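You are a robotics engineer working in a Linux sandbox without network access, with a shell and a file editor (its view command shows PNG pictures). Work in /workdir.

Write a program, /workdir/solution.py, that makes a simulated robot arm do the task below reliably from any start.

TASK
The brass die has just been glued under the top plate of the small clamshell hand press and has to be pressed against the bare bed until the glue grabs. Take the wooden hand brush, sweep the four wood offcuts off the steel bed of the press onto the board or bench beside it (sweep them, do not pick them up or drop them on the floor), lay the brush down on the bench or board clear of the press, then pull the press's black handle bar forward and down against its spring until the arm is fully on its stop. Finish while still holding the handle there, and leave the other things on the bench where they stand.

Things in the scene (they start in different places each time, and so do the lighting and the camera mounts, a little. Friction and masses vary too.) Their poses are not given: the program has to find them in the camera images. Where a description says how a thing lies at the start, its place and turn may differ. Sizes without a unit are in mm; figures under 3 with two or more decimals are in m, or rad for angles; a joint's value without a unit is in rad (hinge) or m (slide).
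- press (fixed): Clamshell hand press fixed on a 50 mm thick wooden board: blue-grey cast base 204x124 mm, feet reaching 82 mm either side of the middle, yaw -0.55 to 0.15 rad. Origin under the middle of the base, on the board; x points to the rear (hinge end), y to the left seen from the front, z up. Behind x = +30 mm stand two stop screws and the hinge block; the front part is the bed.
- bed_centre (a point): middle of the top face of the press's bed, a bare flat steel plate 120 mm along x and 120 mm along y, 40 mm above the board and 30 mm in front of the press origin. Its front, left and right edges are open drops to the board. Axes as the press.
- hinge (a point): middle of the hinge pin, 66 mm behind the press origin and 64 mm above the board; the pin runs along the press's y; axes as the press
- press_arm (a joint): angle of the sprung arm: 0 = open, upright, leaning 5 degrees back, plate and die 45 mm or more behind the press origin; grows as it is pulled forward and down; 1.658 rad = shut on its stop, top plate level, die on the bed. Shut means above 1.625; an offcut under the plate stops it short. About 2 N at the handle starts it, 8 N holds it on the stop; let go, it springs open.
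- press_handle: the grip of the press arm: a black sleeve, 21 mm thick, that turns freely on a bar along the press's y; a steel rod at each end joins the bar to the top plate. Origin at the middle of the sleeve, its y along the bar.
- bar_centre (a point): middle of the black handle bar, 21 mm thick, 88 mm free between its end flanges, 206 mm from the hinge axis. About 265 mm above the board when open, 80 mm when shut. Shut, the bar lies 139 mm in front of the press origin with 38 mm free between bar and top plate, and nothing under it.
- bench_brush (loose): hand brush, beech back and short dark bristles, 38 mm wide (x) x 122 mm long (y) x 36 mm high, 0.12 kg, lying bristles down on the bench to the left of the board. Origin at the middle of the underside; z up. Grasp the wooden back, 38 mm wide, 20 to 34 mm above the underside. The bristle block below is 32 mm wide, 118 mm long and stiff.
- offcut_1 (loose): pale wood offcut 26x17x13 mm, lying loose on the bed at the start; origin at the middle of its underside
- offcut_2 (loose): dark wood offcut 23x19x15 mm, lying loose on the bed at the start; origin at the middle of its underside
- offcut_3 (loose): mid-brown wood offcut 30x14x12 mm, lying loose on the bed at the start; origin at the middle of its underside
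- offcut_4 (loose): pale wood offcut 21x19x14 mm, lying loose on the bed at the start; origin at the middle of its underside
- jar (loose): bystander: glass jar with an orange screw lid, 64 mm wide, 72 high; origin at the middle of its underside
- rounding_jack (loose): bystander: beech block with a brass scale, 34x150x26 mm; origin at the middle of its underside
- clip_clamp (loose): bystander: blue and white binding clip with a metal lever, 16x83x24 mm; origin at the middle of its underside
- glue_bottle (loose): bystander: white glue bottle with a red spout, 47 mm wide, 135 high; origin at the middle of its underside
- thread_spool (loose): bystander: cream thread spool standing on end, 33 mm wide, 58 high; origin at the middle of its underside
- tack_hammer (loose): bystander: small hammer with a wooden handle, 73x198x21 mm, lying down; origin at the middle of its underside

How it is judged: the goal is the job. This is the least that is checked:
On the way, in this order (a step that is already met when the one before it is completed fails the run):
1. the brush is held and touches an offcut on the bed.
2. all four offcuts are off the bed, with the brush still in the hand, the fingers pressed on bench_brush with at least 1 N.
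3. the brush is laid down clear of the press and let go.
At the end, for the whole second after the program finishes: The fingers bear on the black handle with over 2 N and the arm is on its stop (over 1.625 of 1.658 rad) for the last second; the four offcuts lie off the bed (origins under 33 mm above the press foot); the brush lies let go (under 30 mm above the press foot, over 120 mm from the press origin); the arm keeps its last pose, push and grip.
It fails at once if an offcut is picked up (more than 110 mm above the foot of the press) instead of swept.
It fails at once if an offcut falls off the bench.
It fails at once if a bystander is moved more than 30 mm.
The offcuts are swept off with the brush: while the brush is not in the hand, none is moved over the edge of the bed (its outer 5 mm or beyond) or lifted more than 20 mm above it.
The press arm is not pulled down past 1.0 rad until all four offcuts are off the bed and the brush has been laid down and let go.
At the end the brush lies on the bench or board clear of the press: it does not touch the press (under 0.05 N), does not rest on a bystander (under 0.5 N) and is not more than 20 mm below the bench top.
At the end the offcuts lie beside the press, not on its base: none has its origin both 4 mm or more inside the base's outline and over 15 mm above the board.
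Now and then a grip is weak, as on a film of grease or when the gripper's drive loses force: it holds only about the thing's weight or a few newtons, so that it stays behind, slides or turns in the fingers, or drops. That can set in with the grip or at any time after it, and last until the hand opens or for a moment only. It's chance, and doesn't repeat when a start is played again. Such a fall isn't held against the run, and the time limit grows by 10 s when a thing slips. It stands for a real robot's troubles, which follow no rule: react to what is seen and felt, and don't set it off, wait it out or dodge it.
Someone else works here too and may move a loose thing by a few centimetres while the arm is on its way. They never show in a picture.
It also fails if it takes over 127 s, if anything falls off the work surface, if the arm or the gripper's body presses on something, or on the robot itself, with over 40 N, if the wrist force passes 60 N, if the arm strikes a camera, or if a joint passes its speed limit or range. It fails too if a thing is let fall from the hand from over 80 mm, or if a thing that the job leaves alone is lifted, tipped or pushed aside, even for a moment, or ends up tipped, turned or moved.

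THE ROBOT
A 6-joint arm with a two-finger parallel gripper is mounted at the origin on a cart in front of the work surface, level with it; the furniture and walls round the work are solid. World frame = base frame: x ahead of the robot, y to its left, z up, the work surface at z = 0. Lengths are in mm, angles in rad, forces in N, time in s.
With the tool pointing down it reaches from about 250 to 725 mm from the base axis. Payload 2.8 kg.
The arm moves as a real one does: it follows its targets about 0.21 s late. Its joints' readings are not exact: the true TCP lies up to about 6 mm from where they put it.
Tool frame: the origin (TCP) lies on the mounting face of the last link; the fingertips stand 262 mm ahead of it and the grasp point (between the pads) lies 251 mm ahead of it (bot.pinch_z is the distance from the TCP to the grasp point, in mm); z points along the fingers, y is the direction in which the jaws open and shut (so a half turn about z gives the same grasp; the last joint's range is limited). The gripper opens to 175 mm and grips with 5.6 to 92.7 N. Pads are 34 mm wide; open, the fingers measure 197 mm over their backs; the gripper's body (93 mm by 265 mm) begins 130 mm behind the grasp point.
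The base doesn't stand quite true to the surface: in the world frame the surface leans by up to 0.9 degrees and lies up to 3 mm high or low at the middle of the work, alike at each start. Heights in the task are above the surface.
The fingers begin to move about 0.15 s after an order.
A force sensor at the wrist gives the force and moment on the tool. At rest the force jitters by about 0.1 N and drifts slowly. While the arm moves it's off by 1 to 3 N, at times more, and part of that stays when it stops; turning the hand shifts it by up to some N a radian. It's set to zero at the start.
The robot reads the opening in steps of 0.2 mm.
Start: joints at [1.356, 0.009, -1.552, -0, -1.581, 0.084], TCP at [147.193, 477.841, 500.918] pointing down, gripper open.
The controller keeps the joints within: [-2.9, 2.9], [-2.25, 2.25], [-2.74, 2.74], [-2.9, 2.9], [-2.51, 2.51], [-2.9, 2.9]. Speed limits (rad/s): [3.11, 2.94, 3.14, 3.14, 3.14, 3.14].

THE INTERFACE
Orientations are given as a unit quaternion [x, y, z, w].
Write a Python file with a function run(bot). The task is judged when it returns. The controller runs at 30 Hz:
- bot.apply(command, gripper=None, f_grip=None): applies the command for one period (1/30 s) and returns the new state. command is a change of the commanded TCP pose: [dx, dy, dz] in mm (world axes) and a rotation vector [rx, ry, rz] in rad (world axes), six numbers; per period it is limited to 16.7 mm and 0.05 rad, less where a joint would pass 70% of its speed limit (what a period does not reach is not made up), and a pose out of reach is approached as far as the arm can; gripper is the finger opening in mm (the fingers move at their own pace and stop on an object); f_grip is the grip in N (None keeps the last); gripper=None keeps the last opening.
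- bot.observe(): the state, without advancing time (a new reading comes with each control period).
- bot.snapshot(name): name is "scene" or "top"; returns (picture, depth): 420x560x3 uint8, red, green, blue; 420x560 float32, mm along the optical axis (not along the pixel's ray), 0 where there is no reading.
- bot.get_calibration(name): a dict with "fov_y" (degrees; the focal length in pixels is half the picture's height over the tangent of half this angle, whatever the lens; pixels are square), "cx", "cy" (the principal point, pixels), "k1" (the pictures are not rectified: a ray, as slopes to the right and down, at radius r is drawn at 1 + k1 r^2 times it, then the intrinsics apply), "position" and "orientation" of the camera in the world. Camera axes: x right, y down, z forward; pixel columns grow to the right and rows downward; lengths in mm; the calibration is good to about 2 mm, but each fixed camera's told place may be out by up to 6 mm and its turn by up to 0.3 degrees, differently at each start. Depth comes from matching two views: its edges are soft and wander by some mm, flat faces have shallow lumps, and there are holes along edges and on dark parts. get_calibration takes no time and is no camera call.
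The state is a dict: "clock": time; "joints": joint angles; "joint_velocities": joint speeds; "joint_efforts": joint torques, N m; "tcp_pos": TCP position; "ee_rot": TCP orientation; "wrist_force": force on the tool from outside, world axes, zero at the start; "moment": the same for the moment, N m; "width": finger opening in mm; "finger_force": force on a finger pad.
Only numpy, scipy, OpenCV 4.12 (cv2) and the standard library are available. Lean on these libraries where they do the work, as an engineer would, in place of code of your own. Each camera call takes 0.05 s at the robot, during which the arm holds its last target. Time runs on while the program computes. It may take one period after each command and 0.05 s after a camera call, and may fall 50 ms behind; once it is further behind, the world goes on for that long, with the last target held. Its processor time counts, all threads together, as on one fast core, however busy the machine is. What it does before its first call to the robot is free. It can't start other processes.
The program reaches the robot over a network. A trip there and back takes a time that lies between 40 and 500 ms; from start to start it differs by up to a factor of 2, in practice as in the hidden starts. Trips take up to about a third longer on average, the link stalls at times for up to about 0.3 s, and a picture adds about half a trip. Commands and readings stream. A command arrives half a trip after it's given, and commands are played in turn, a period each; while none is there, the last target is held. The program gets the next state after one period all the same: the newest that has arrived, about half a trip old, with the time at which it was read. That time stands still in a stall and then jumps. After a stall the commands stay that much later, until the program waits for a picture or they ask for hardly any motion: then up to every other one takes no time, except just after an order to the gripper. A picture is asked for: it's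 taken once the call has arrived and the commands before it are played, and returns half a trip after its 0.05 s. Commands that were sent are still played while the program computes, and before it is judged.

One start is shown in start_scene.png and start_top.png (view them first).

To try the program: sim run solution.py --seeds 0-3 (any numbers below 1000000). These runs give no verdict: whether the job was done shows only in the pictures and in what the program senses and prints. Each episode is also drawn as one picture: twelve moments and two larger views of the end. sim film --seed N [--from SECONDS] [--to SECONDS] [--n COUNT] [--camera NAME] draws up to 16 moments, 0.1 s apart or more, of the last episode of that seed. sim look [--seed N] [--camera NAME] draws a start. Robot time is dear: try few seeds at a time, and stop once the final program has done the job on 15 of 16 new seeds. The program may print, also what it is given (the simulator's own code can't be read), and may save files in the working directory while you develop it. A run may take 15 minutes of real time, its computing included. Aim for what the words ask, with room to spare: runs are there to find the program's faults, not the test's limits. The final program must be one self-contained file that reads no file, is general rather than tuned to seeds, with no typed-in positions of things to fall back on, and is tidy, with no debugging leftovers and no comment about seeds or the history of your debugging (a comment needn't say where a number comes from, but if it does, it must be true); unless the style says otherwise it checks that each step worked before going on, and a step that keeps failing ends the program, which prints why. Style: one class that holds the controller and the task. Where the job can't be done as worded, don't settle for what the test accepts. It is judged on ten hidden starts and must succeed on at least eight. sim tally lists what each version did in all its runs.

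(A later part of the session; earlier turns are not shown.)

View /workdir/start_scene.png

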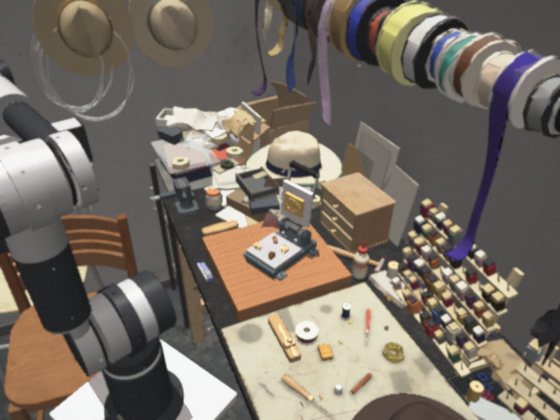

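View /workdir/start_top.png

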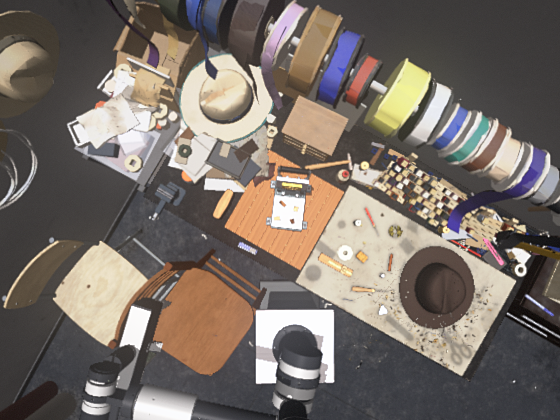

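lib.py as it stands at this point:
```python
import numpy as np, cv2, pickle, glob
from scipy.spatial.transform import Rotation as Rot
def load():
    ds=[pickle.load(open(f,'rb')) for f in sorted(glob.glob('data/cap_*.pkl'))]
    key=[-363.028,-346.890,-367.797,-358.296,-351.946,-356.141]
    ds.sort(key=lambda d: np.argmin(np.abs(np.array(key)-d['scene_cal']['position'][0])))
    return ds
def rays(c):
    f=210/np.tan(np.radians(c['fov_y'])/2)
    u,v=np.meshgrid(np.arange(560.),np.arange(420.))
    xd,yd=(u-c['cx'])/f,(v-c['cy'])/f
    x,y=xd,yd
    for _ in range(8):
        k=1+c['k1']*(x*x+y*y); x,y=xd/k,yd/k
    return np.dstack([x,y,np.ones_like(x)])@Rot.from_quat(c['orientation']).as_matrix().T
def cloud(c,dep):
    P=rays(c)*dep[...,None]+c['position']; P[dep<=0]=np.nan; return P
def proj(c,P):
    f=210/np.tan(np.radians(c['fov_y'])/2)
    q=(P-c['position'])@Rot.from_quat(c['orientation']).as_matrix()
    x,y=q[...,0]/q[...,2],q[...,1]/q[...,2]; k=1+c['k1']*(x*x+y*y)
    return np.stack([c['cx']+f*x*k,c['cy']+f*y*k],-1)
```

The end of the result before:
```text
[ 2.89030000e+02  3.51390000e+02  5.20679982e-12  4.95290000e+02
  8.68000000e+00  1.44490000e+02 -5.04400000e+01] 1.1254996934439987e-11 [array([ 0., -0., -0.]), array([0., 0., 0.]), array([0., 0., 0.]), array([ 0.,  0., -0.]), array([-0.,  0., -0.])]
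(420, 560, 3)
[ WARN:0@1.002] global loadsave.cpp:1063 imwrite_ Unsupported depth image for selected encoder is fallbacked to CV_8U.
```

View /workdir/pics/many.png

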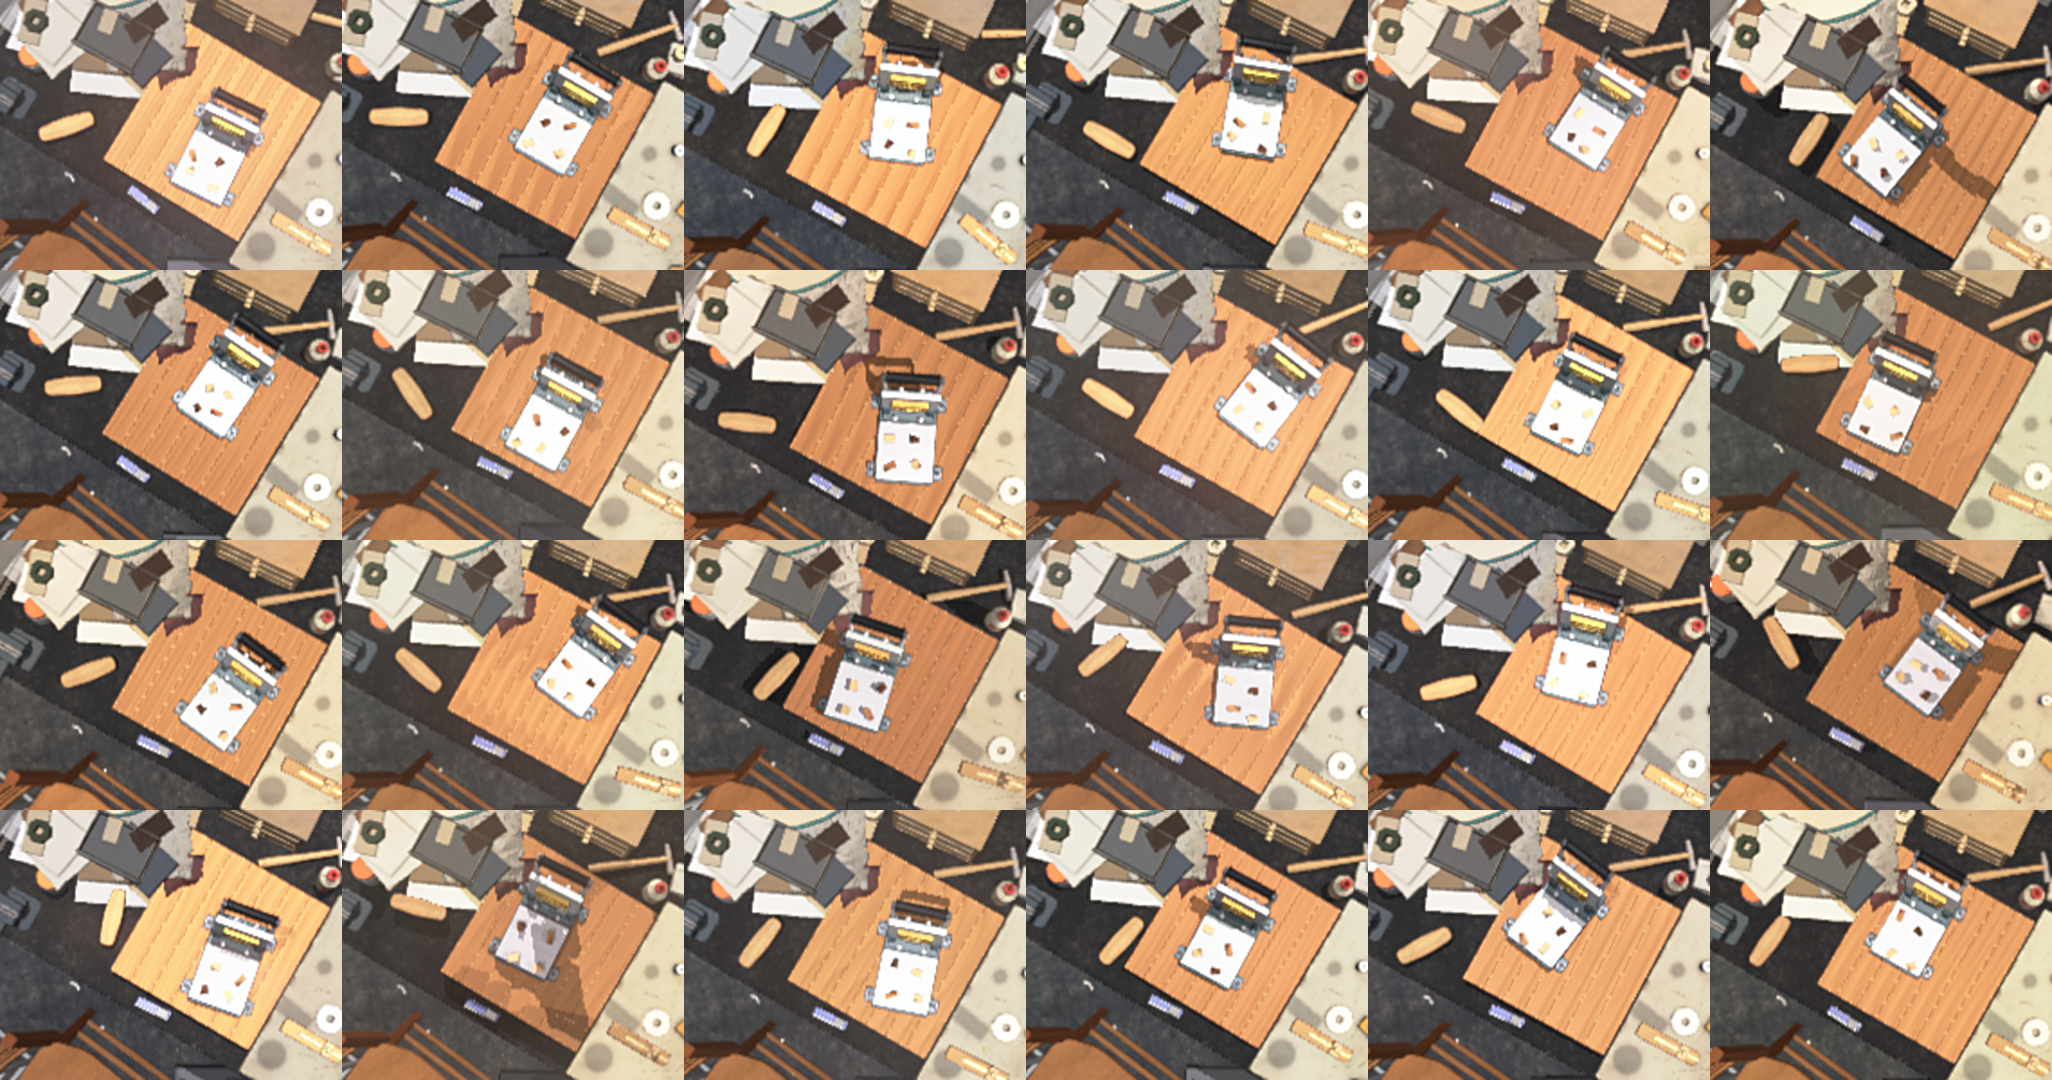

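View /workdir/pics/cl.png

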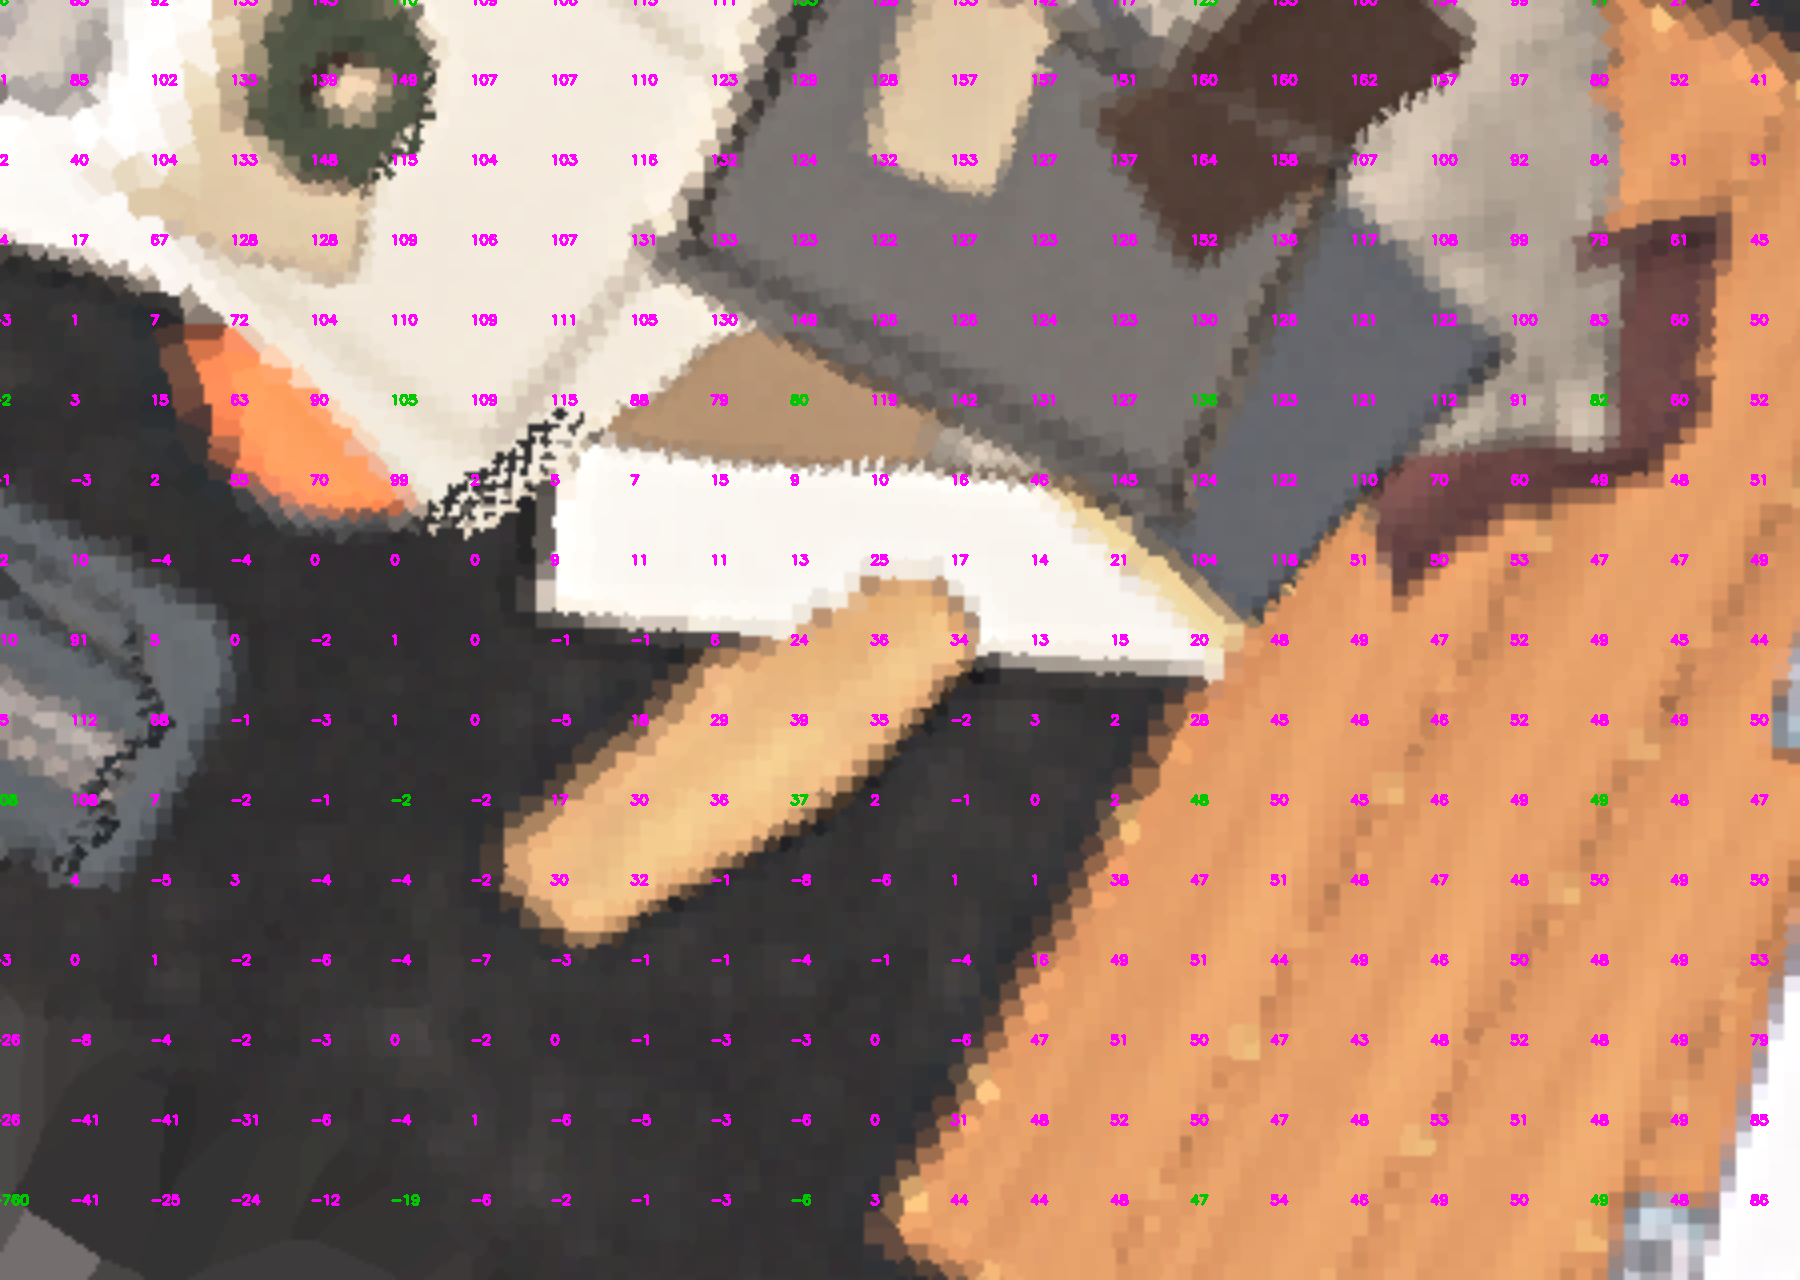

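```bash
cd /workdir; cat > solution.py <<'E'
"""Sweep the offcuts off the bed of a hand press, lay the brush down and pull the press shut.

Both cameras find the press, and three light fingertip touches tie it to the arm's own readings.
From then on all is in the press frame: x to the hinge, y to the left, z up from the board; mm, N, s.
"""
from types import SimpleNamespace

import cv2
import numpy as np
from scipy import ndimage, optimize, spatial
from scipy.spatial.transform import Rotation

RATE = 30.0
UP = np.array([0.0, 0.0, 1.0])

# The press.
BENCH_Z = -50.0
BED_X, BED_HALF, BED_Z = -30.0, 60.0, 40.0
BASE_HALF = np.array([102.0, 62.0])
UPRIGHT_X, UPRIGHT_HALF, UPRIGHT_REAR = 45.0, 65.0, 115.0    # room taken by the open arm
HINGE = np.array([66.0, 0.0, 64.0])
BAR_RADIUS, BAR_THICK = 206.0, 21.0
BAR_SHUT = np.arcsin((80.0 - HINGE[2]) / BAR_RADIUS)         # the bar's elevation over the hinge
BAR_OPEN = BAR_SHUT + 1.658

# The brush.
BRUSH_LENGTH, BRUSH_WIDTH, BRUSH_HEIGHT, BRISTLE_WIDTH = 122.0, 38.0, 36.0, 32.0
BRUSH_GRASP = 28.0                                           # grasp point above the underside

# The hand.
TIP, FINGER_THICK, PAD_HALF = 11.0, 11.0, 17.0               # TIP: fingertips beyond the grasp point
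BODY_HALF = np.array([46.5, 132.5])
REACH = 725.0

# How the job is done.
BRUSH_GRIP, HANDLE_GRIP = 15.0, 35.0
CARRY_Z = BED_Z + 28.0 + BRUSH_GRASP                         # the brush clears the offcuts
HIGH_Z = 185.0                                               # the hand's body clears the open arm
SWEEP_GAP = 2.0
HANDLE_TILT, HANDLE_DEPTH, HANDLE_OPENING = 0.44, 5.0, 50.0
STOP_PUSH = 10.0                                             # on top of what the spring takes
FORCE_LIMIT = 35.0
TIME_LIMIT = 127.0


def turn(angle):
    """Matrix of a turn in the plane."""
    return np.array([[np.cos(angle), -np.sin(angle)], [np.sin(angle), np.cos(angle)]])


def grid(centre, half, cell):
    """Points of a plane grid, shaped (along x, along y, 2)."""
    axes = [c + cell * np.arange(-(h // cell), h // cell + 1)
            for c, h in zip(centre, np.broadcast_to(half, 2))]
    return np.stack(np.meshgrid(*axes, indexing="ij"), -1)


def box_distance(points, centre, half):
    """Signed distance of plane points from a box along the axes, negative inside."""
    excess = np.abs(points - centre) - half
    return np.linalg.norm(np.maximum(excess, 0), axis=-1) + np.minimum(excess.max(-1), 0)


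def largest_blob(mask):
    labels, count = ndimage.label(mask)
    return labels == np.bincount(labels[mask]).argmax() if count else mask


def best_match(xy, layers, yaws, half):
    """Slide and turn templates over fields on the grid xy; returns the best (x, y, yaw).

    layers: pairs of a field and a template, which maps points in the thing's frame to weights.
    """
    offsets = grid((0, 0), half, xy[1, 0, 0] - xy[0, 0, 0])
    scores = np.array([
        sum(cv2.filter2D(field.astype(np.float32), -1, template(offsets @ turn(yaw)).astype(np.float32),
                         borderType=cv2.BORDER_CONSTANT) for field, template in layers)
        for yaw in yaws])
    k, i, j = np.unravel_index(scores.argmax(), scores.shape)
    return np.r_[xy[i, j], yaws[k]]


def refine_match(xy, field, points, weights, guess):
    """The (x, y, yaw) near guess at which weighted points gather most of a field on the grid xy."""
    cell = xy[1, 0, 0] - xy[0, 0, 0]

    def cost(pose):
        index = (points @ turn(pose[2]).T + pose[:2] - xy[0, 0]) / cell
        return -weights @ ndimage.map_coordinates(field, index.T, order=1)

    simplex = guess + np.vstack([np.zeros(3), np.diag([3.0, 3.0, 0.05])])
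    return optimize.minimize(cost, guess, method="Nelder-Mead",
                             options={"initial_simplex": simplex, "xatol": 0.02, "fatol": np.inf}).x


def hand_attitude(yaw=0.0, tilt=0.0):
    """Fingers down, pads along yaw, then leaning by tilt so that the fingers point to the rear."""
    return Rotation.from_euler("xzy", [np.pi, yaw, -tilt])


class PressJob:
    """The controller and the task. A step that goes wrong raises RuntimeError."""

    def __init__(self, bot):
        self.bot = bot
        self.state = bot.observe()
        self.cameras = {name: self.make_camera(name) for name in ("top", "scene")}
        # The working frame is the world until the press has been found.
        self.origin, self.axes = np.zeros(3), Rotation.identity()
        self.tcp = np.array(self.state["tcp_pos"], float)            # commanded, world
        self.tcp_rot = Rotation.from_quat(self.state["ee_rot"])
        self.force_zero = np.zeros(3)
        self.carrying = False
        self.board = self.start_view = self.brush_place = None
        self.brush_shift, self.brush_drop = 0.0, BRUSH_GRASP         # the brush in the hand

    # ---------------------------------------------------------------- motion

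    @property
    def target(self):
        """Commanded grasp point."""
        return self.to_frame(self.tcp + self.tcp_rot.apply(self.bot.pinch_z * UP))

    @property
    def attitude(self):
        """Commanded attitude of the hand."""
        return self.axes.inv() * self.tcp_rot

    @property
    def position(self):
        """Measured grasp point."""
        fingers = Rotation.from_quat(self.state["ee_rot"]).apply(self.bot.pinch_z * UP)
        return self.to_frame(self.state["tcp_pos"] + fingers)

    @property
    def force(self):
        return self.axes.inv().apply(self.state["wrist_force"] - self.force_zero)

    def to_frame(self, world):
        return self.axes.inv().apply(world - self.origin)

    def send(self, point, attitude=None, **gripper):
        """Command the grasp point for one period."""
        rot = self.tcp_rot if attitude is None else self.axes * attitude
        tcp = self.origin + self.axes.apply(point) - rot.apply(self.bot.pinch_z * UP)
        command = np.r_[tcp - self.tcp, (rot * self.tcp_rot.inv()).as_rotvec()]
        self.state = self.bot.apply(command, **gripper)
        self.tcp, self.tcp_rot = tcp, rot

    def watch(self):
        """Stop on a collision or on the loss of the brush."""
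        if np.linalg.norm(self.force) > FORCE_LIMIT:
            self.glide(self.position + 3 * self.force / np.linalg.norm(self.force))
            self.hold(0.8, watch=False)
            raise RuntimeError("the hand ran into something")
        if self.carrying and not self.grips(BRUSH_WIDTH, 7.0, 1.0):
            raise RuntimeError("the brush slipped out of the grip")

    def grips(self, width, tolerance, force):
        return abs(self.state["width"] - width) < tolerance and self.state["finger_force"] > force

    def glide(self, point):
        """Get the command to a near point as fast as the controller allows."""
        start = self.target
        count = int(np.linalg.norm(point - start) / 12) + 1
        for step in np.linspace(start, point, count + 1)[1:]:
            self.send(step)

    def hold(self, seconds, watch=True, **gripper):
        point = self.target
        for _ in range(round(seconds * RATE)):
            self.send(point, **gripper)
            if watch:
                self.watch()

    def move(self, point, attitude=None, speed=320.0, **gripper):
        """Straight move of the grasp point that starts and ends gently; speed is its peak."""
        start, first = self.target, self.attitude
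        path = np.asarray(point, float) - start
        rotvec = np.zeros(3) if attitude is None else (attitude * first.inv()).as_rotvec()
        length = np.linalg.norm(path) + self.bot.pinch_z * np.linalg.norm(rotvec[:2])
        seconds = max(1.5 * length / speed, np.sqrt(length / 200), 1.5 * np.linalg.norm(rotvec) / 1.35)
        for t in np.linspace(0, 1, int(seconds * RATE) + 2)[1:]:
            share = t * t * (3 - 2 * t)
            self.send(start + share * path, Rotation.from_rotvec(share * rotvec) * first, **gripper)
            self.watch()

    def rise(self, height):
        if self.target[2] < height:
            self.move([*self.target[:2], height])

    def settle(self):
        """Wait in free air until the arm has caught up, then zero the force."""
        for _ in range(round(3 * RATE)):
            self.hold(1 / RATE)
            if np.linalg.norm(self.position - self.target) < 1.6:
                break
        else:
            self.tcp = np.array(self.state["tcp_pos"], float)
            self.tcp_rot = Rotation.from_quat(self.state["ee_rot"])
            raise RuntimeError("the arm did not reach its target")
        readings = []
        for _ in range(5):
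            self.hold(1 / RATE)
            readings.append(self.state["wrist_force"])
        self.force_zero = np.mean(readings, 0)

    def touch(self, direction, travel, speed, back):
        """Creep along direction to a contact, back off at once and return where the contact was."""
        self.settle()
        start, direction = self.target, np.asarray(direction, float)
        while -self.force @ direction < 3.0:
            if (self.position - start) @ direction > travel or (self.target - start) @ direction > travel + 10:
                self.move(start)
                raise RuntimeError("felt nothing where a surface should be")
            self.send(self.target + direction * speed / RATE)
            self.watch()
        contact = self.position
        self.glide(contact - back * direction)
        return contact

    def set_fingers(self, opening, grip):
        """Order the fingers and wait until they have opened that far or closed on something."""
        still = 0
        for _ in range(round(2.5 * RATE)):
            before = self.state
            self.hold(1 / RATE, gripper=opening, f_grip=grip)
            if opening > 0:
                if self.state["width"] > opening - 2:
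                    return
            elif self.state["clock"] > before["clock"]:
                stopped = abs(self.state["width"] - before["width"]) < 0.3
                closed = self.state["finger_force"] > 1.0 or self.state["width"] < 2
                still = still + 1 if stopped and closed else 0
                if still >= 6:
                    return

    # ---------------------------------------------------------------- pictures

    def make_camera(self, name):
        told = self.bot.get_calibration(name)
        focal = 210 / np.tan(np.radians(told["fov_y"]) / 2)
        matrix = np.array([[focal, 0, told["cx"]], [0, focal, told["cy"]], [0, 0, 1]])
        pixels = np.dstack(np.meshgrid(np.arange(560.0), np.arange(420.0))).reshape(-1, 1, 2)
        slopes = cv2.undistortPoints(pixels, matrix, np.array([told["k1"], 0, 0, 0]))
        return SimpleNamespace(
            focal=focal, centre=matrix[:2, 2], k1=told["k1"],
            rays=np.dstack([slopes.reshape(420, 560, 2), np.ones((420, 560))]),
            position=np.array(told["position"], float),
            axes=Rotation.from_quat(told["orientation"]).as_matrix())

    def look(self, name):
        """A picture with the place in the working frame of each pixel (NaN without depth)."""
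        camera = self.cameras[name]
        picture, depth = self.bot.snapshot(name)
        points = camera.position + (camera.rays * np.where(depth > 0, depth, np.nan)[..., None]) @ camera.axes.T
        colour = picture.astype(np.float32)
        return SimpleNamespace(camera=camera, colour=colour, points=points, height=points[..., 2],
                               warmth=(colour[..., 0] - colour[..., 2]) / (colour[..., 0] + 40))

    def look_twice(self):
        """Views from both cameras once the arm has come to rest."""
        self.hold(0.3)
        return [self.look(name) for name in self.cameras]

    @staticmethod
    def sample(view, image, xy, z):
        """The values that an image of a view has at the places xy, z."""
        camera = view.camera
        local = (np.dstack([xy, np.broadcast_to(z, xy.shape[:2])]) - camera.position) @ camera.axes
        slopes = local[..., :2] / local[..., 2:]
        pixels = camera.centre + camera.focal * slopes * (1 + camera.k1 * (slopes ** 2).sum(-1, keepdims=True))
        return cv2.remap(image.astype(np.float32), pixels.astype(np.float32), None, cv2.INTER_LINEAR)

    @staticmethod
    def height_map(view, xy):
        """Heights of the surfaces seen at the places xy, NaN where none is seen."""
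        low, high = xy.reshape(-1, 2).min(0) - 10, xy.reshape(-1, 2).max(0) + 10
        points = view.points[((view.points[..., :2] > low) & (view.points[..., :2] < high)).all(-1)]
        points = points[points[:, 2] < 400]
        _, nearest = spatial.cKDTree(points[:, :2]).query(xy, distance_upper_bound=7.0)
        return np.append(points[:, 2], np.nan)[nearest]

    # ---------------------------------------------------------------- finding things

    @staticmethod
    def find_board(view):
        """Pixels of the wooden board, and its plane as (slope x, slope y, height at the origin)."""
        wood = (np.abs(view.height + BENCH_Z) < 20) & (view.warmth > 0.2)
        wood &= np.linalg.norm(view.points[..., :2], axis=-1) < REACH + 150
        board = largest_blob(ndimage.binary_opening(ndimage.binary_closing(wood), iterations=2)) & wood
        points = view.points[ndimage.binary_erosion(ndimage.binary_closing(board), iterations=3) & wood]
        if len(points) < 500:
            raise RuntimeError("the board is not in sight")
        terms = np.c_[points[:, :2], np.ones(len(points))]
        plane = optimize.least_squares(lambda p: terms @ p - points[:, 2], [0, 0, -BENCH_Z],
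                                       jac=lambda p: terms.copy(), loss="cauchy", f_scale=4.0).x
        return board, plane

    def find_press(self, view, board, plane):
        """Rough (x, y, yaw) of the press in the world, from its heights over the board."""
        xy = grid(view.points[board][:, :2].mean(0), 260, 4)
        height = self.height_map(view, xy) - xy @ plane[:2] - plane[2]
        return best_match(xy, [
            (np.abs(height - BED_Z) < 14, lambda p: box_distance(p, (BED_X - 5, 0), BED_HALF) < 0),
            (height < 15, lambda p: (np.abs(box_distance(p, 0, BASE_HALF) - 14) < 10) & (p[..., 0] < 30)),
            (height > 130, lambda p: box_distance(p, (78, 0), (32, BED_HALF)) < 0),
        ], np.arange(-1.2, 0.8, 0.05), 150)

    def fit_bed(self, view, plane, guess):
        """Exact (x, y, yaw) of the press in the world, from the edges of its bright bed."""
        xy = grid(guess[:2], 150, 1.5)
        white = self.sample(view, np.log(view.colour.min(-1) + 30), xy, xy @ plane[:2] + plane[2] + BED_Z)
        local = grid((BED_X, 0), BED_HALF + 4, 2).reshape(-1, 2)
        distance = box_distance(local, (BED_X, 0), BED_HALF)
        edge = (np.abs(distance) < 4.1) & (distance != 0)
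        points, weights = local[edge], -np.sign(distance[edge])
        weights /= np.where(weights > 0, (weights > 0).sum(), (weights < 0).sum())
        near = grid(guess[:2], 16, 4).reshape(-1, 2)
        outline = points @ turn(guess[2]).T - xy[0, 0]
        scores = [weights @ ndimage.map_coordinates(white, ((outline + p) / 1.5).T, order=1) for p in near]
        return refine_match(xy, white, points, weights, np.r_[near[np.argmax(scores)], guess[2]])

    def survey(self):
        """Find the press and make it the working frame, of the arm and of each camera."""
        views = [self.look(name) for name in self.cameras]
        boards, planes = zip(*map(self.find_board, views))
        rough = self.find_press(views[0], boards[0], planes[0])
        poses = np.array([self.fit_bed(view, plane, rough) for view, plane in zip(views, planes)])
        if np.linalg.norm(poses[0, :2] - poses[1, :2]) > 28 or abs(poses[0, 2] - poses[1, 2]) > 0.07:
            raise RuntimeError("the cameras disagree about the press")
        yaw = poses[:, 2].mean()

        def axes_on(plane):
            return Rotation.align_vectors([[-plane[0], -plane[1], 1], [np.cos(yaw), np.sin(yaw), 0]],
                                          [UP, [1, 0, 0]], weights=[np.inf, 1])[0]

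        origins = []
        for view, plane, pose in zip(views, planes, poses):
            axes = axes_on(plane).as_matrix()
            bed = pose[:2] + turn(pose[2]) @ [BED_X, 0]
            origins.append(np.r_[bed, plane @ [*bed, 1] + BED_Z] - axes @ [BED_X, 0, BED_Z])
            view.camera.position = (view.camera.position - origins[-1]) @ axes
            view.camera.axes = axes.T @ view.camera.axes
            view.points[:] = (view.points - origins[-1]) @ axes
        self.origin, self.axes = np.mean(origins, 0), axes_on(np.mean(planes, 0))
        self.origin[2] = (2 * self.origin[2] - BENCH_Z) / 3      # the board's thickness is a third witness
        self.start_view = views[0]
        centre, size, degrees = cv2.minAreaRect(views[0].points[boards[0]][:, :2].astype(np.float32))
        self.board = SimpleNamespace(centre=np.array(centre), half=np.array(size) / 2,
                                     axes=turn(np.radians(degrees)))

    def board_distance(self, xy):
        return box_distance((xy - self.board.centre) @ self.board.axes, 0, self.board.half)

    def room(self, side):
        """The share of bare board in the strip beside the bed; side is +1 for left, -1 for right."""
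        strip = grid((BED_X - 5, side * 125), (70, 35), 5)
        return (np.abs(self.height_map(self.start_view, strip)) < 9).mean()

    def roomier_side(self):
        return 1 if self.room(1) > self.room(-1) + 0.05 else -1

    def find_brush(self, views, near, radius, level):
        """Look round near for the brush with its underside at level; what is hidden does not count."""
        xy = grid(near, radius + 80, 2.5)
        top = level + BRUSH_HEIGHT
        evidence = np.zeros(xy.shape[:2], np.float32)
        for view in views:
            rows, columns = np.nonzero(np.abs(view.points[..., :2] - near).max(-1) < radius + 140)
            place, height = view.points[rows, columns, :2], view.height[rows, columns]
            support = np.select([box_distance(place, 0, BASE_HALF) < 5, self.board_distance(place) < 4],
                                [BED_Z, 0.0], BENCH_Z)
            raised = np.zeros(view.height.shape, bool)
            raised[rows, columns] = (np.abs(height - top + 3) < 17) & (height > support + 20)
            raised = ndimage.binary_dilation(raised & (view.warmth > 0.15))
            wood = raised * np.clip((view.colour[..., 0] - view.colour[..., 2] - 15) / 50, 0, 1)
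            hidden = ndimage.binary_dilation(~(view.height < top + 25)) & ~raised
            evidence += self.sample(view, (2 * wood - 1) * ~hidden, xy, top - 7)
        evidence = cv2.GaussianBlur(evidence, (0, 0), 1.0)
        half = np.array([BRUSH_LENGTH, BRUSH_WIDTH]) / 2 - 1

        def inside(points):
            return box_distance(points, 0, half) < 0

        def template(points):
            return inside(points) - 0.5 * (np.abs(box_distance(points, 0, half) - 5) < 5)

        local = grid((0, 0), half + 10, 2).reshape(-1, 2)
        rough = best_match(xy, [(evidence + 0.5, template)], np.arange(0, np.pi, 0.13), 80)
        pose = refine_match(xy, evidence, local, template(local), rough)
        seen = evidence[inside((xy - pose[:2]) @ turn(pose[2]))]
        return SimpleNamespace(xy=pose[:2], yaw=(pose[2] + np.pi / 2) % np.pi - np.pi / 2, level=level,
                               score=(seen > 0.3).mean() - (seen < -0.3).mean())

    def find_offcuts(self, views):
        """Points of the wood that lies on the bed or on the base's rim."""
        xy = grid((BED_X - 2, 0), (BED_HALF + 8, BED_HALF - 2), 2)
        wood, clear = [], []
        for view in views:
            hidden = ndimage.binary_dilation(view.height > BED_Z + 30)
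            clear.append(self.sample(view, hidden, xy, BED_Z + 4) < 0.5)
            warmth = self.sample(view, view.warmth, xy, BED_Z + 4)
            wood.append(warmth > (np.median(warmth[clear[-1]]) if clear[-1].any() else 0) + 0.13)
        if (clear[0] | clear[1]).mean() < 0.95:
            raise RuntimeError("the bed is hidden")
        found = ndimage.binary_opening(np.where(clear[0], wood[0], wood[1] & clear[1]), np.ones((3, 3)))
        return xy[found]

    def find_resting_place(self):
        """The most open piece of bare bench left of the board, for the brush and the opening fingers."""
        xy = grid(self.brush_place, 220, 4)
        height = np.nan_to_num(self.height_map(self.look("top"), xy), nan=1000.0)
        flat = np.abs(ndimage.median_filter(height, 5) - BENCH_Z) < 8
        flat &= self.board_distance(xy) > 0
        cost = -ndimage.distance_transform_edt(np.pad(flat, 1), sampling=4)[1:-1, 1:-1]
        offsets = grid((0, 0), 64, 4)
        footprint = (box_distance(offsets, 0, (BRUSH_LENGTH / 2, BRUSH_WIDTH / 2)) <= 0) \
            | (box_distance(offsets, 0, (PAD_HALF, 42)) <= 0)
        clearance = -cv2.dilate(cost.astype(np.float32), footprint.astype(np.uint8))
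        world = self.origin[:2] + xy @ self.axes.as_matrix()[:2, :2].T
        clearance[(np.linalg.norm(world, axis=-1) > REACH - 10) | (np.linalg.norm(xy, axis=-1) < 170)] = 0
        clearance[(xy[..., 1] < 0) | ((xy[..., 0] > BED_X) & (xy[..., 1] < 225))] = 0
        if clearance.max() < 8:
            raise RuntimeError("there is no room to lay the brush down")
        return xy[np.unravel_index(clearance.argmax(), clearance.shape)]

    # ---------------------------------------------------------------- feeling for the press

    def feel_press(self):
        """Touch the board and the side and front of the base, and shift the working frame to suit."""
        side = self.roomier_side()
        flank, front = side * (BASE_HALF[1] + FINGER_THICK), -(BASE_HALF[0] + PAD_HALF)
        beside, height = flank + side * 24, 22 + TIP
        self.rise(HIGH_Z)
        self.move([BED_X - 10, beside, HIGH_Z], hand_attitude(), 420, gripper=0, f_grip=30)
        self.move([BED_X - 10, beside, TIP + 11])
        self.shift_frame(2, self.touch(-UP, 24, 4.0, 5)[2] - TIP)
        self.move([BED_X - 10, flank + side * 15, height])
        self.shift_frame(1, self.touch([0, -side, 0], 32, 6.0, 8)[1] - flank)
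        self.move([front - 22, flank + side * 12, height])
        self.move([front - 15, side * 25, height])
        self.shift_frame(0, self.touch([1, 0, 0], 32, 6.0, 8)[0] - front)

    def shift_frame(self, axis, distance):
        print(f"touch moves the press by {distance:+.1f} mm along {'xyz'[axis]}")
        self.origin = self.origin + self.axes.apply(distance * np.eye(3)[axis])

    # ---------------------------------------------------------------- the brush

    def upright_clearance(self, xy, yaw):
        """Gap between the hand's body and the open arm of the press."""
        body = xy + grid((0, 0), BODY_HALF + 2, 4) @ turn(yaw).T
        half = ((UPRIGHT_REAR - UPRIGHT_X) / 2, UPRIGHT_HALF)
        return box_distance(body, (UPRIGHT_X + half[0], 0), half).min()

    def travel(self, xy, yaw, height, **gripper):
        """Go to a place at a height, turning the hand where its body stays clear of the open arm."""
        self.rise(height)
        start, heading = self.target[:2], self.attitude.apply([1, 0, 0])
        first = np.arctan2(heading[1], heading[0])
        for ahead in range(0, 160, 20):
            corners = [start, start - [ahead, 0], xy - np.array([ahead, 0]), xy]
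            legs = list(zip(corners, corners[1:], (first, first, yaw), (first, yaw, yaw)))
            least = min(12, self.upright_clearance(start, first), self.upright_clearance(xy, yaw))
            if all(self.upright_clearance(a + t * (b - a), u + t * (v - u)) >= least - 1
                   for a, b, u, v in legs for t in np.linspace(0, 1, 12)):
                break
        for a, b, _, heading in legs:
            self.move([*b, height], hand_attitude(heading), **gripper)

    def locate_brush(self, views, near, radius):
        levels = (BENCH_Z, 0.0, BED_Z)
        brush = max((self.find_brush(views, near, radius, level) for level in levels), key=lambda b: b.score)
        if brush.score < 0.4:
            raise RuntimeError("the brush is not in sight")
        return brush

    def plan_grasp(self, brush):
        """Place, yaw and opening with which the fingers pass between the brush and its neighbours."""
        world = self.origin + self.axes.apply([*brush.xy, 0])
        last_joint = np.arctan2(world[1], world[0]) - self.axes.as_euler("zyx")[0] - brush.yaw
        yaw = brush.yaw + np.pi * (last_joint > 2.4)
        across = turn(yaw)[:, 1]
        gaps = []
        for side in (1, -1):
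            away = np.arange(0.0, 50.0)
            lane = brush.xy + side * (BRUSH_WIDTH / 2 + away)[:, None, None] * across \
                + np.linspace(-PAD_HALF - 3, PAD_HALF + 3, 9)[:, None] * turn(yaw)[:, 0]
            blocked = (box_distance(lane, 0, BASE_HALF) < 0) & (brush.level < BED_Z - 10) \
                | (self.board_distance(lane) < 0) & (brush.level < -10)
            free = np.min(away[blocked.any(1)], initial=50)
            gaps.append(np.clip((free - FINGER_THICK) / 2, 3, 16))
        if self.upright_clearance(brush.xy, yaw) < 4:
            raise RuntimeError("the brush lies where the hand would hit the press")
        return brush.xy + across * (gaps[0] - gaps[1]) / 2, yaw, BRUSH_WIDTH + sum(gaps)

    def take_brush(self, brush):
        """Hover over the brush until a fresh look finds it where it was planned, then grip it."""
        for _ in range(4):
            place, yaw, opening = self.plan_grasp(brush)
            hover = max(brush.level + BRUSH_HEIGHT, 0) + 14 + TIP
            near = np.linalg.norm(self.target[:2] - place) < 70 and brush.level < -10
            self.travel(place, yaw, hover if near else max(CARRY_Z, hover), gripper=opening)
            self.move([*place, hover])
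            planned, brush = brush, self.find_brush(self.look_twice(), brush.xy, 60, brush.level)
            if brush.score < 0.3:
                raise RuntimeError("the brush is no longer in sight")
            if np.linalg.norm(brush.xy - planned.xy) < 6 and abs(np.sin(brush.yaw - planned.yaw)) < 0.12:
                break
            print("the brush has moved")
        else:
            raise RuntimeError("the brush does not stay in one place")
        height = brush.level + BRUSH_GRASP
        self.move([*place, height], speed=100)
        self.move([*planned.xy, height])
        self.grip_brush()
        self.brush_drop = BRUSH_GRASP

    def grip_brush(self):
        self.set_fingers(0, BRUSH_GRIP)
        if not self.grips(BRUSH_WIDTH, 6.0, 1.0):
            raise RuntimeError("the fingers did not close on the brush")
        self.carrying = True

    def inspect(self):
        """See how the brush sits in the hand; returns the offcuts' points."""
        views = self.look_twice()
        brush = self.find_brush(views, self.target[:2], 30, self.target[2] - self.brush_drop)
        if brush.score > 0.3:
            self.brush_shift = (brush.xy - self.target[:2]) @ self.attitude.apply([1, 0, 0])[:2]
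        print(f"brush in hand: score {brush.score:.2f}, shift {self.brush_shift:+.1f} mm")
        return self.find_offcuts(views)

    def gauge_brush(self):
        """Stand the brush on the board, which levels it and tells how far it hangs below the hand."""
        spot = np.array([BED_X - 10 - self.brush_shift, self.roomier_side() * 112])
        self.travel(spot, 0.0, CARRY_Z)
        self.move([*spot, BRUSH_GRASP + 7], speed=150)
        self.brush_drop = self.touch(-UP, 18, 4.0, 5)[2]
        print(f"the bristles end {self.brush_drop:.1f} mm below the grasp point")

    def sweep(self, offcuts):
        """One stroke across the bed, to the side with room for the offcuts to land."""
        low, high = offcuts.min(0), offcuts.max(0)
        x = np.clip((low[0] + high[0]) / 2, BED_X - 35, BED_X - 4) - self.brush_shift
        side = self.roomier_side()
        start = -side * (max(-side * low[1], -side * high[1]) + BRISTLE_WIDTH / 2 + 14)
        end = side * (BASE_HALF[1] + 16 - BRISTLE_WIDTH / 2)
        height = BED_Z + SWEEP_GAP + self.brush_drop
        self.travel(np.array([x, start]), 0.0, CARRY_Z)
        self.move([x, start, height], speed=80)
        self.move([x, end, height], speed=110)
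        self.rise(CARRY_Z)

    def lay_brush(self, place):
        self.move([*place, BENCH_Z + self.brush_drop + 7], speed=200)
        contact = self.touch(-UP, 20, 4.0, 0.3)
        self.carrying = False
        self.set_fingers(BRUSH_WIDTH + 22, BRUSH_GRIP)
        self.rise(HIGH_Z)
        brush = self.find_brush(self.look_twice(), place, 40, BENCH_Z)
        print(f"laid at {contact[2] - self.brush_drop - BENCH_Z:+.1f}, seen {brush.score:.2f} {brush.xy - place}")
        if brush.score < 0.3:
            raise RuntimeError("the brush is not where it was laid")

    def clear_bed(self, brush):
        """Take the brush, sweep until the bed is seen to be bare, and lay the brush down."""
        self.take_brush(brush)
        self.rise(CARRY_Z)
        offcuts = self.inspect()
        for _ in range(4):
            if len(offcuts):
                self.gauge_brush()
                self.sweep(offcuts)
            place = self.find_resting_place()
            self.travel(place, 0.0, CARRY_Z)
            offcuts = self.inspect()
            if not len(offcuts):
                return self.lay_brush(place)
            print("there is still wood on the bed")
        raise RuntimeError("the offcuts do not come off the bed")

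    # ---------------------------------------------------------------- the handle

    @staticmethod
    def radial(angle):
        return np.array([-np.cos(angle), 0, np.sin(angle)])

    @staticmethod
    def closing(angle):
        return np.array([-np.sin(angle), 0, -np.cos(angle)])

    def pull_handle(self):
        attitude = hand_attitude(np.pi / 2, HANDLE_TILT)
        fingers = attitude.apply(UP)
        nominal = HINGE + HANDLE_DEPTH * fingers
        angle = BAR_OPEN - 0.02
        grasp = nominal + BAR_RADIUS * self.radial(angle)
        self.move([-70, 0, grasp[2] + 30], attitude, 420, gripper=HANDLE_OPENING)
        self.move(grasp - 50 * fingers)
        self.move(grasp, speed=80)
        self.settle()
        self.set_fingers(0, HANDLE_GRIP)
        centre = nominal.copy()

        def follow(angle):
            reach = self.position - centre
            out = self.radial(np.arctan2(reach[2], -reach[0]))
            error = reach + 0.05 * self.force
            centre[:] += 0.05 * (out * (error @ out - BAR_RADIUS) + [0, error[1], 0])
            self.send(centre + BAR_RADIUS * self.radial(angle))

        last = BAR_SHUT + 9 / BAR_RADIUS
        for t in np.linspace(0, 1, 200):
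            follow(angle + (last - angle) * t * t * (3 - 2 * t))
        angle = last
        for _ in range(25):
            follow(angle)
        spring = -self.force @ self.closing(angle)
        while -self.force @ self.closing(angle) < spring + 4 and angle > BAR_SHUT - 0.06:
            angle -= 3 / RATE / BAR_RADIUS
            follow(angle)
        reach = self.position - centre
        angle = np.arctan2(reach[2], -reach[0]) - 1.5 / BAR_RADIUS
        for i in range(90):
            if i > 20:
                angle -= 0.04 * (spring + STOP_PUSH + self.force @ self.closing(angle)) / RATE / BAR_RADIUS
            follow(angle)
        print("spring", spring, "force", self.force, "centre", centre - nominal,
              "bar", self.position - HANDLE_DEPTH * fingers)

    # ---------------------------------------------------------------- the job

    def run(self):
        self.survey()
        left = self.board.centre + [0, self.board.half.max() + 100]
        brush = self.find_brush([self.start_view], left, 150, BENCH_Z)
        print(self.origin, self.axes.as_euler("zyx"), brush)
        self.brush_place = brush.xy
        self.feel_press()
        self.clear_bed(brush)
        self.pull_handle()


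def run(bot):
    try:
        PressJob(bot).run()
    except RuntimeError as reason:
        print("stopped:", reason)
E
cat > off.py <<'E'
from lib import *
import time, solution as S
np.set_printoptions(precision=2,suppress=True,linewidth=200)
class Fake:
    pinch_z=250.9
    def __init__(s,d): s.d=d; s.k=0
    def observe(s): return s.d['s']
    def get_calibration(s,n): return s.d[n+'_cal']
    def snapshot(s,n): return s.d[n][min(s.k,len(s.d[n])-1)]
def ortho(j,v,xy,z): return np.ascontiguousarray(np.clip(j.sample(v,v.colour,xy,z),0,255).astype(np.uint8)[::-1,::-1,::-1])
def draw(a,xy,pts,col,closed=True):
    c=xy[1,0,0]-xy[0,0,0]; p=((xy[-1,-1]-pts)/c)[:,::-1]
    if closed: cv2.polylines(a,[np.int32(p*16)],True,col,1,cv2.LINE_AA,4)
    else:
        for q in p: cv2.circle(a,tuple(np.int32(q)),0,col)
sq=np.array([[1,1],[1,-1],[-1,-1],[-1,1.]])
if __name__=='__main__':
  out=[]
  for d in load():
    f=Fake(d); t=time.time(); j=S.PressJob(f); t1=time.time(); j.survey(); t2=time.time()
    left = j.board.centre + [0, j.board.half.max() + 100]
    b=j.find_brush([j.start_view],left,150,-50); t3=time.time()
    f.k=1; vs=[j.look(n) for n in j.cameras]
    print(j.origin,j.axes.as_euler('zyx',degrees=True),j.board.half,np.array([t1-t,t2-t1,t3-t2]),j.room(1),j.room(-1))
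    for v in (vs[:1],vs[1:],vs):
        q=j.find_brush(v,b.xy,60,-50); print('   ',b.xy,q.xy-b.xy,round(q.yaw-b.yaw,3),round(q.score,2))
    o=j.find_offcuts(vs); print(j.plan_grasp(b))
    r=[]
    for v in vs:
        xy=S.grid((-10,0),(120,100),.7); a=ortho(j,v,xy,40); draw(a,xy,sq*60+[-30,0],(0,255,0)); draw(a,xy,o,(255,0,0),False); r.append(a)
        xy=S.grid(b.xy,(120,100),.7); a=ortho(j,v,xy,-21); draw(a,xy,(sq*[61,19])@S.turn(b.yaw).T+b.xy,(0,255,0)); draw(a,xy,(sq*j.board.half)@j.board.axes.T+j.board.centre,(0,0,255)); r.append(a)
    out.append(np.vstack(r))
  cv2.imwrite('pics/p.png',np.hstack(out))
E
python3 off.py
```

View /workdir/pics/p.png

```text
[532.41  63.93  51.52] [-39.66  -0.96   0.15] [184.46 181.72] [0.1  0.53 0.13] 0.9241379310344827 0.9816091954022989
    [-165.81  274.18] [-5.79 -0.13] 0.022 0.96
    [-165.81  274.18] [-3.82 -0.18] 0.01 0.96
    [-165.81  274.18] [-4.3 -0.2] 0.018 0.97
(array([-165.81,  274.18]), np.float64(-0.0879918300539193), np.float64(70.0))
[586.07  10.54  48.51] [-1.92 -0.9   0.2 ] [180.35 182.54] [0.06 0.46 0.13] 0.9747126436781609 0.8229885057471265
    [-18.16 299.8 ] [ 0.11 -1.27] -0.014 0.94
    [-18.16 299.8 ] [ 1.36 -1.55] -0.015 0.99
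    [-18.16 299.8 ] [ 0.57 -1.58] -0.014 0.99
(array([-17.02, 300.78]), np.float64(-0.8673066944754133), np.float64(67.0))
[619.5   34.29  53.35] [-36.73  -0.51   0.02] [185.8  182.98] [0.06 0.52 0.15] 0.4781609195402299 0.9954022988505747
    [-266.78  210.75] [-5.14  4.81] 0.013 0.97
    [-266.78  210.75] [-6.56 14.69] 0.012 0.98
    [-266.78  210.75] [-5.42  6.83] 0.008 0.98
(array([-266.78,  210.75]), np.float64(1.7506011332659996), np.float64(70.0))
[536.07   2.19  49.71] [-16.69  -0.75  -0.58] [179.1  185.03] [0.05 0.42 0.12] 0.993103448275862 0.46436781609195404
    [-16.66 325.41] [ 0.28 -0.21] 0.0 0.95
    [-16.66 325.41] [3.45 3.88] 0.001 0.97
    [-16.66 325.41] [0.85 0.61] 0.008 0.98
(array([-16.66, 325.41]), np.float64(-0.6624193002048946), np.float64(70.0))
[602.46  97.52  47.83] [-36.71  -0.44  -0.23] [182.27 175.74] [0.04 0.47 0.12] 0.07816091954022988 0.9793103448275862
    [-201.76  231.16] [-5.19  0.25] -0.028 0.98
    [-201.76  231.16] [-6.76  2.57] -0.042 0.99
    [-201.76  231.16] [-6.14  0.52] -0.025 0.98
(array([-201.76,  231.16]), np.float64(0.1978866162292685), np.float64(70.0))
[507.94  78.04  49.35] [-28.66  -0.49  -0.08] [179.23 182.77] [0.04 0.47 0.14] 0.9862068965517241 0.9885057471264368
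    [-69.74 252.73] [0.4  0.08] -0.01 0.97
    [-69.74 252.73] [-1.64  7.98] -0.005 0.99
    [-69.74 252.73] [-1.37  0.78] -0.007 1.0
(array([-69.74, 252.73]), np.float64(-0.26687489597127456), np.float64(70.0))
```

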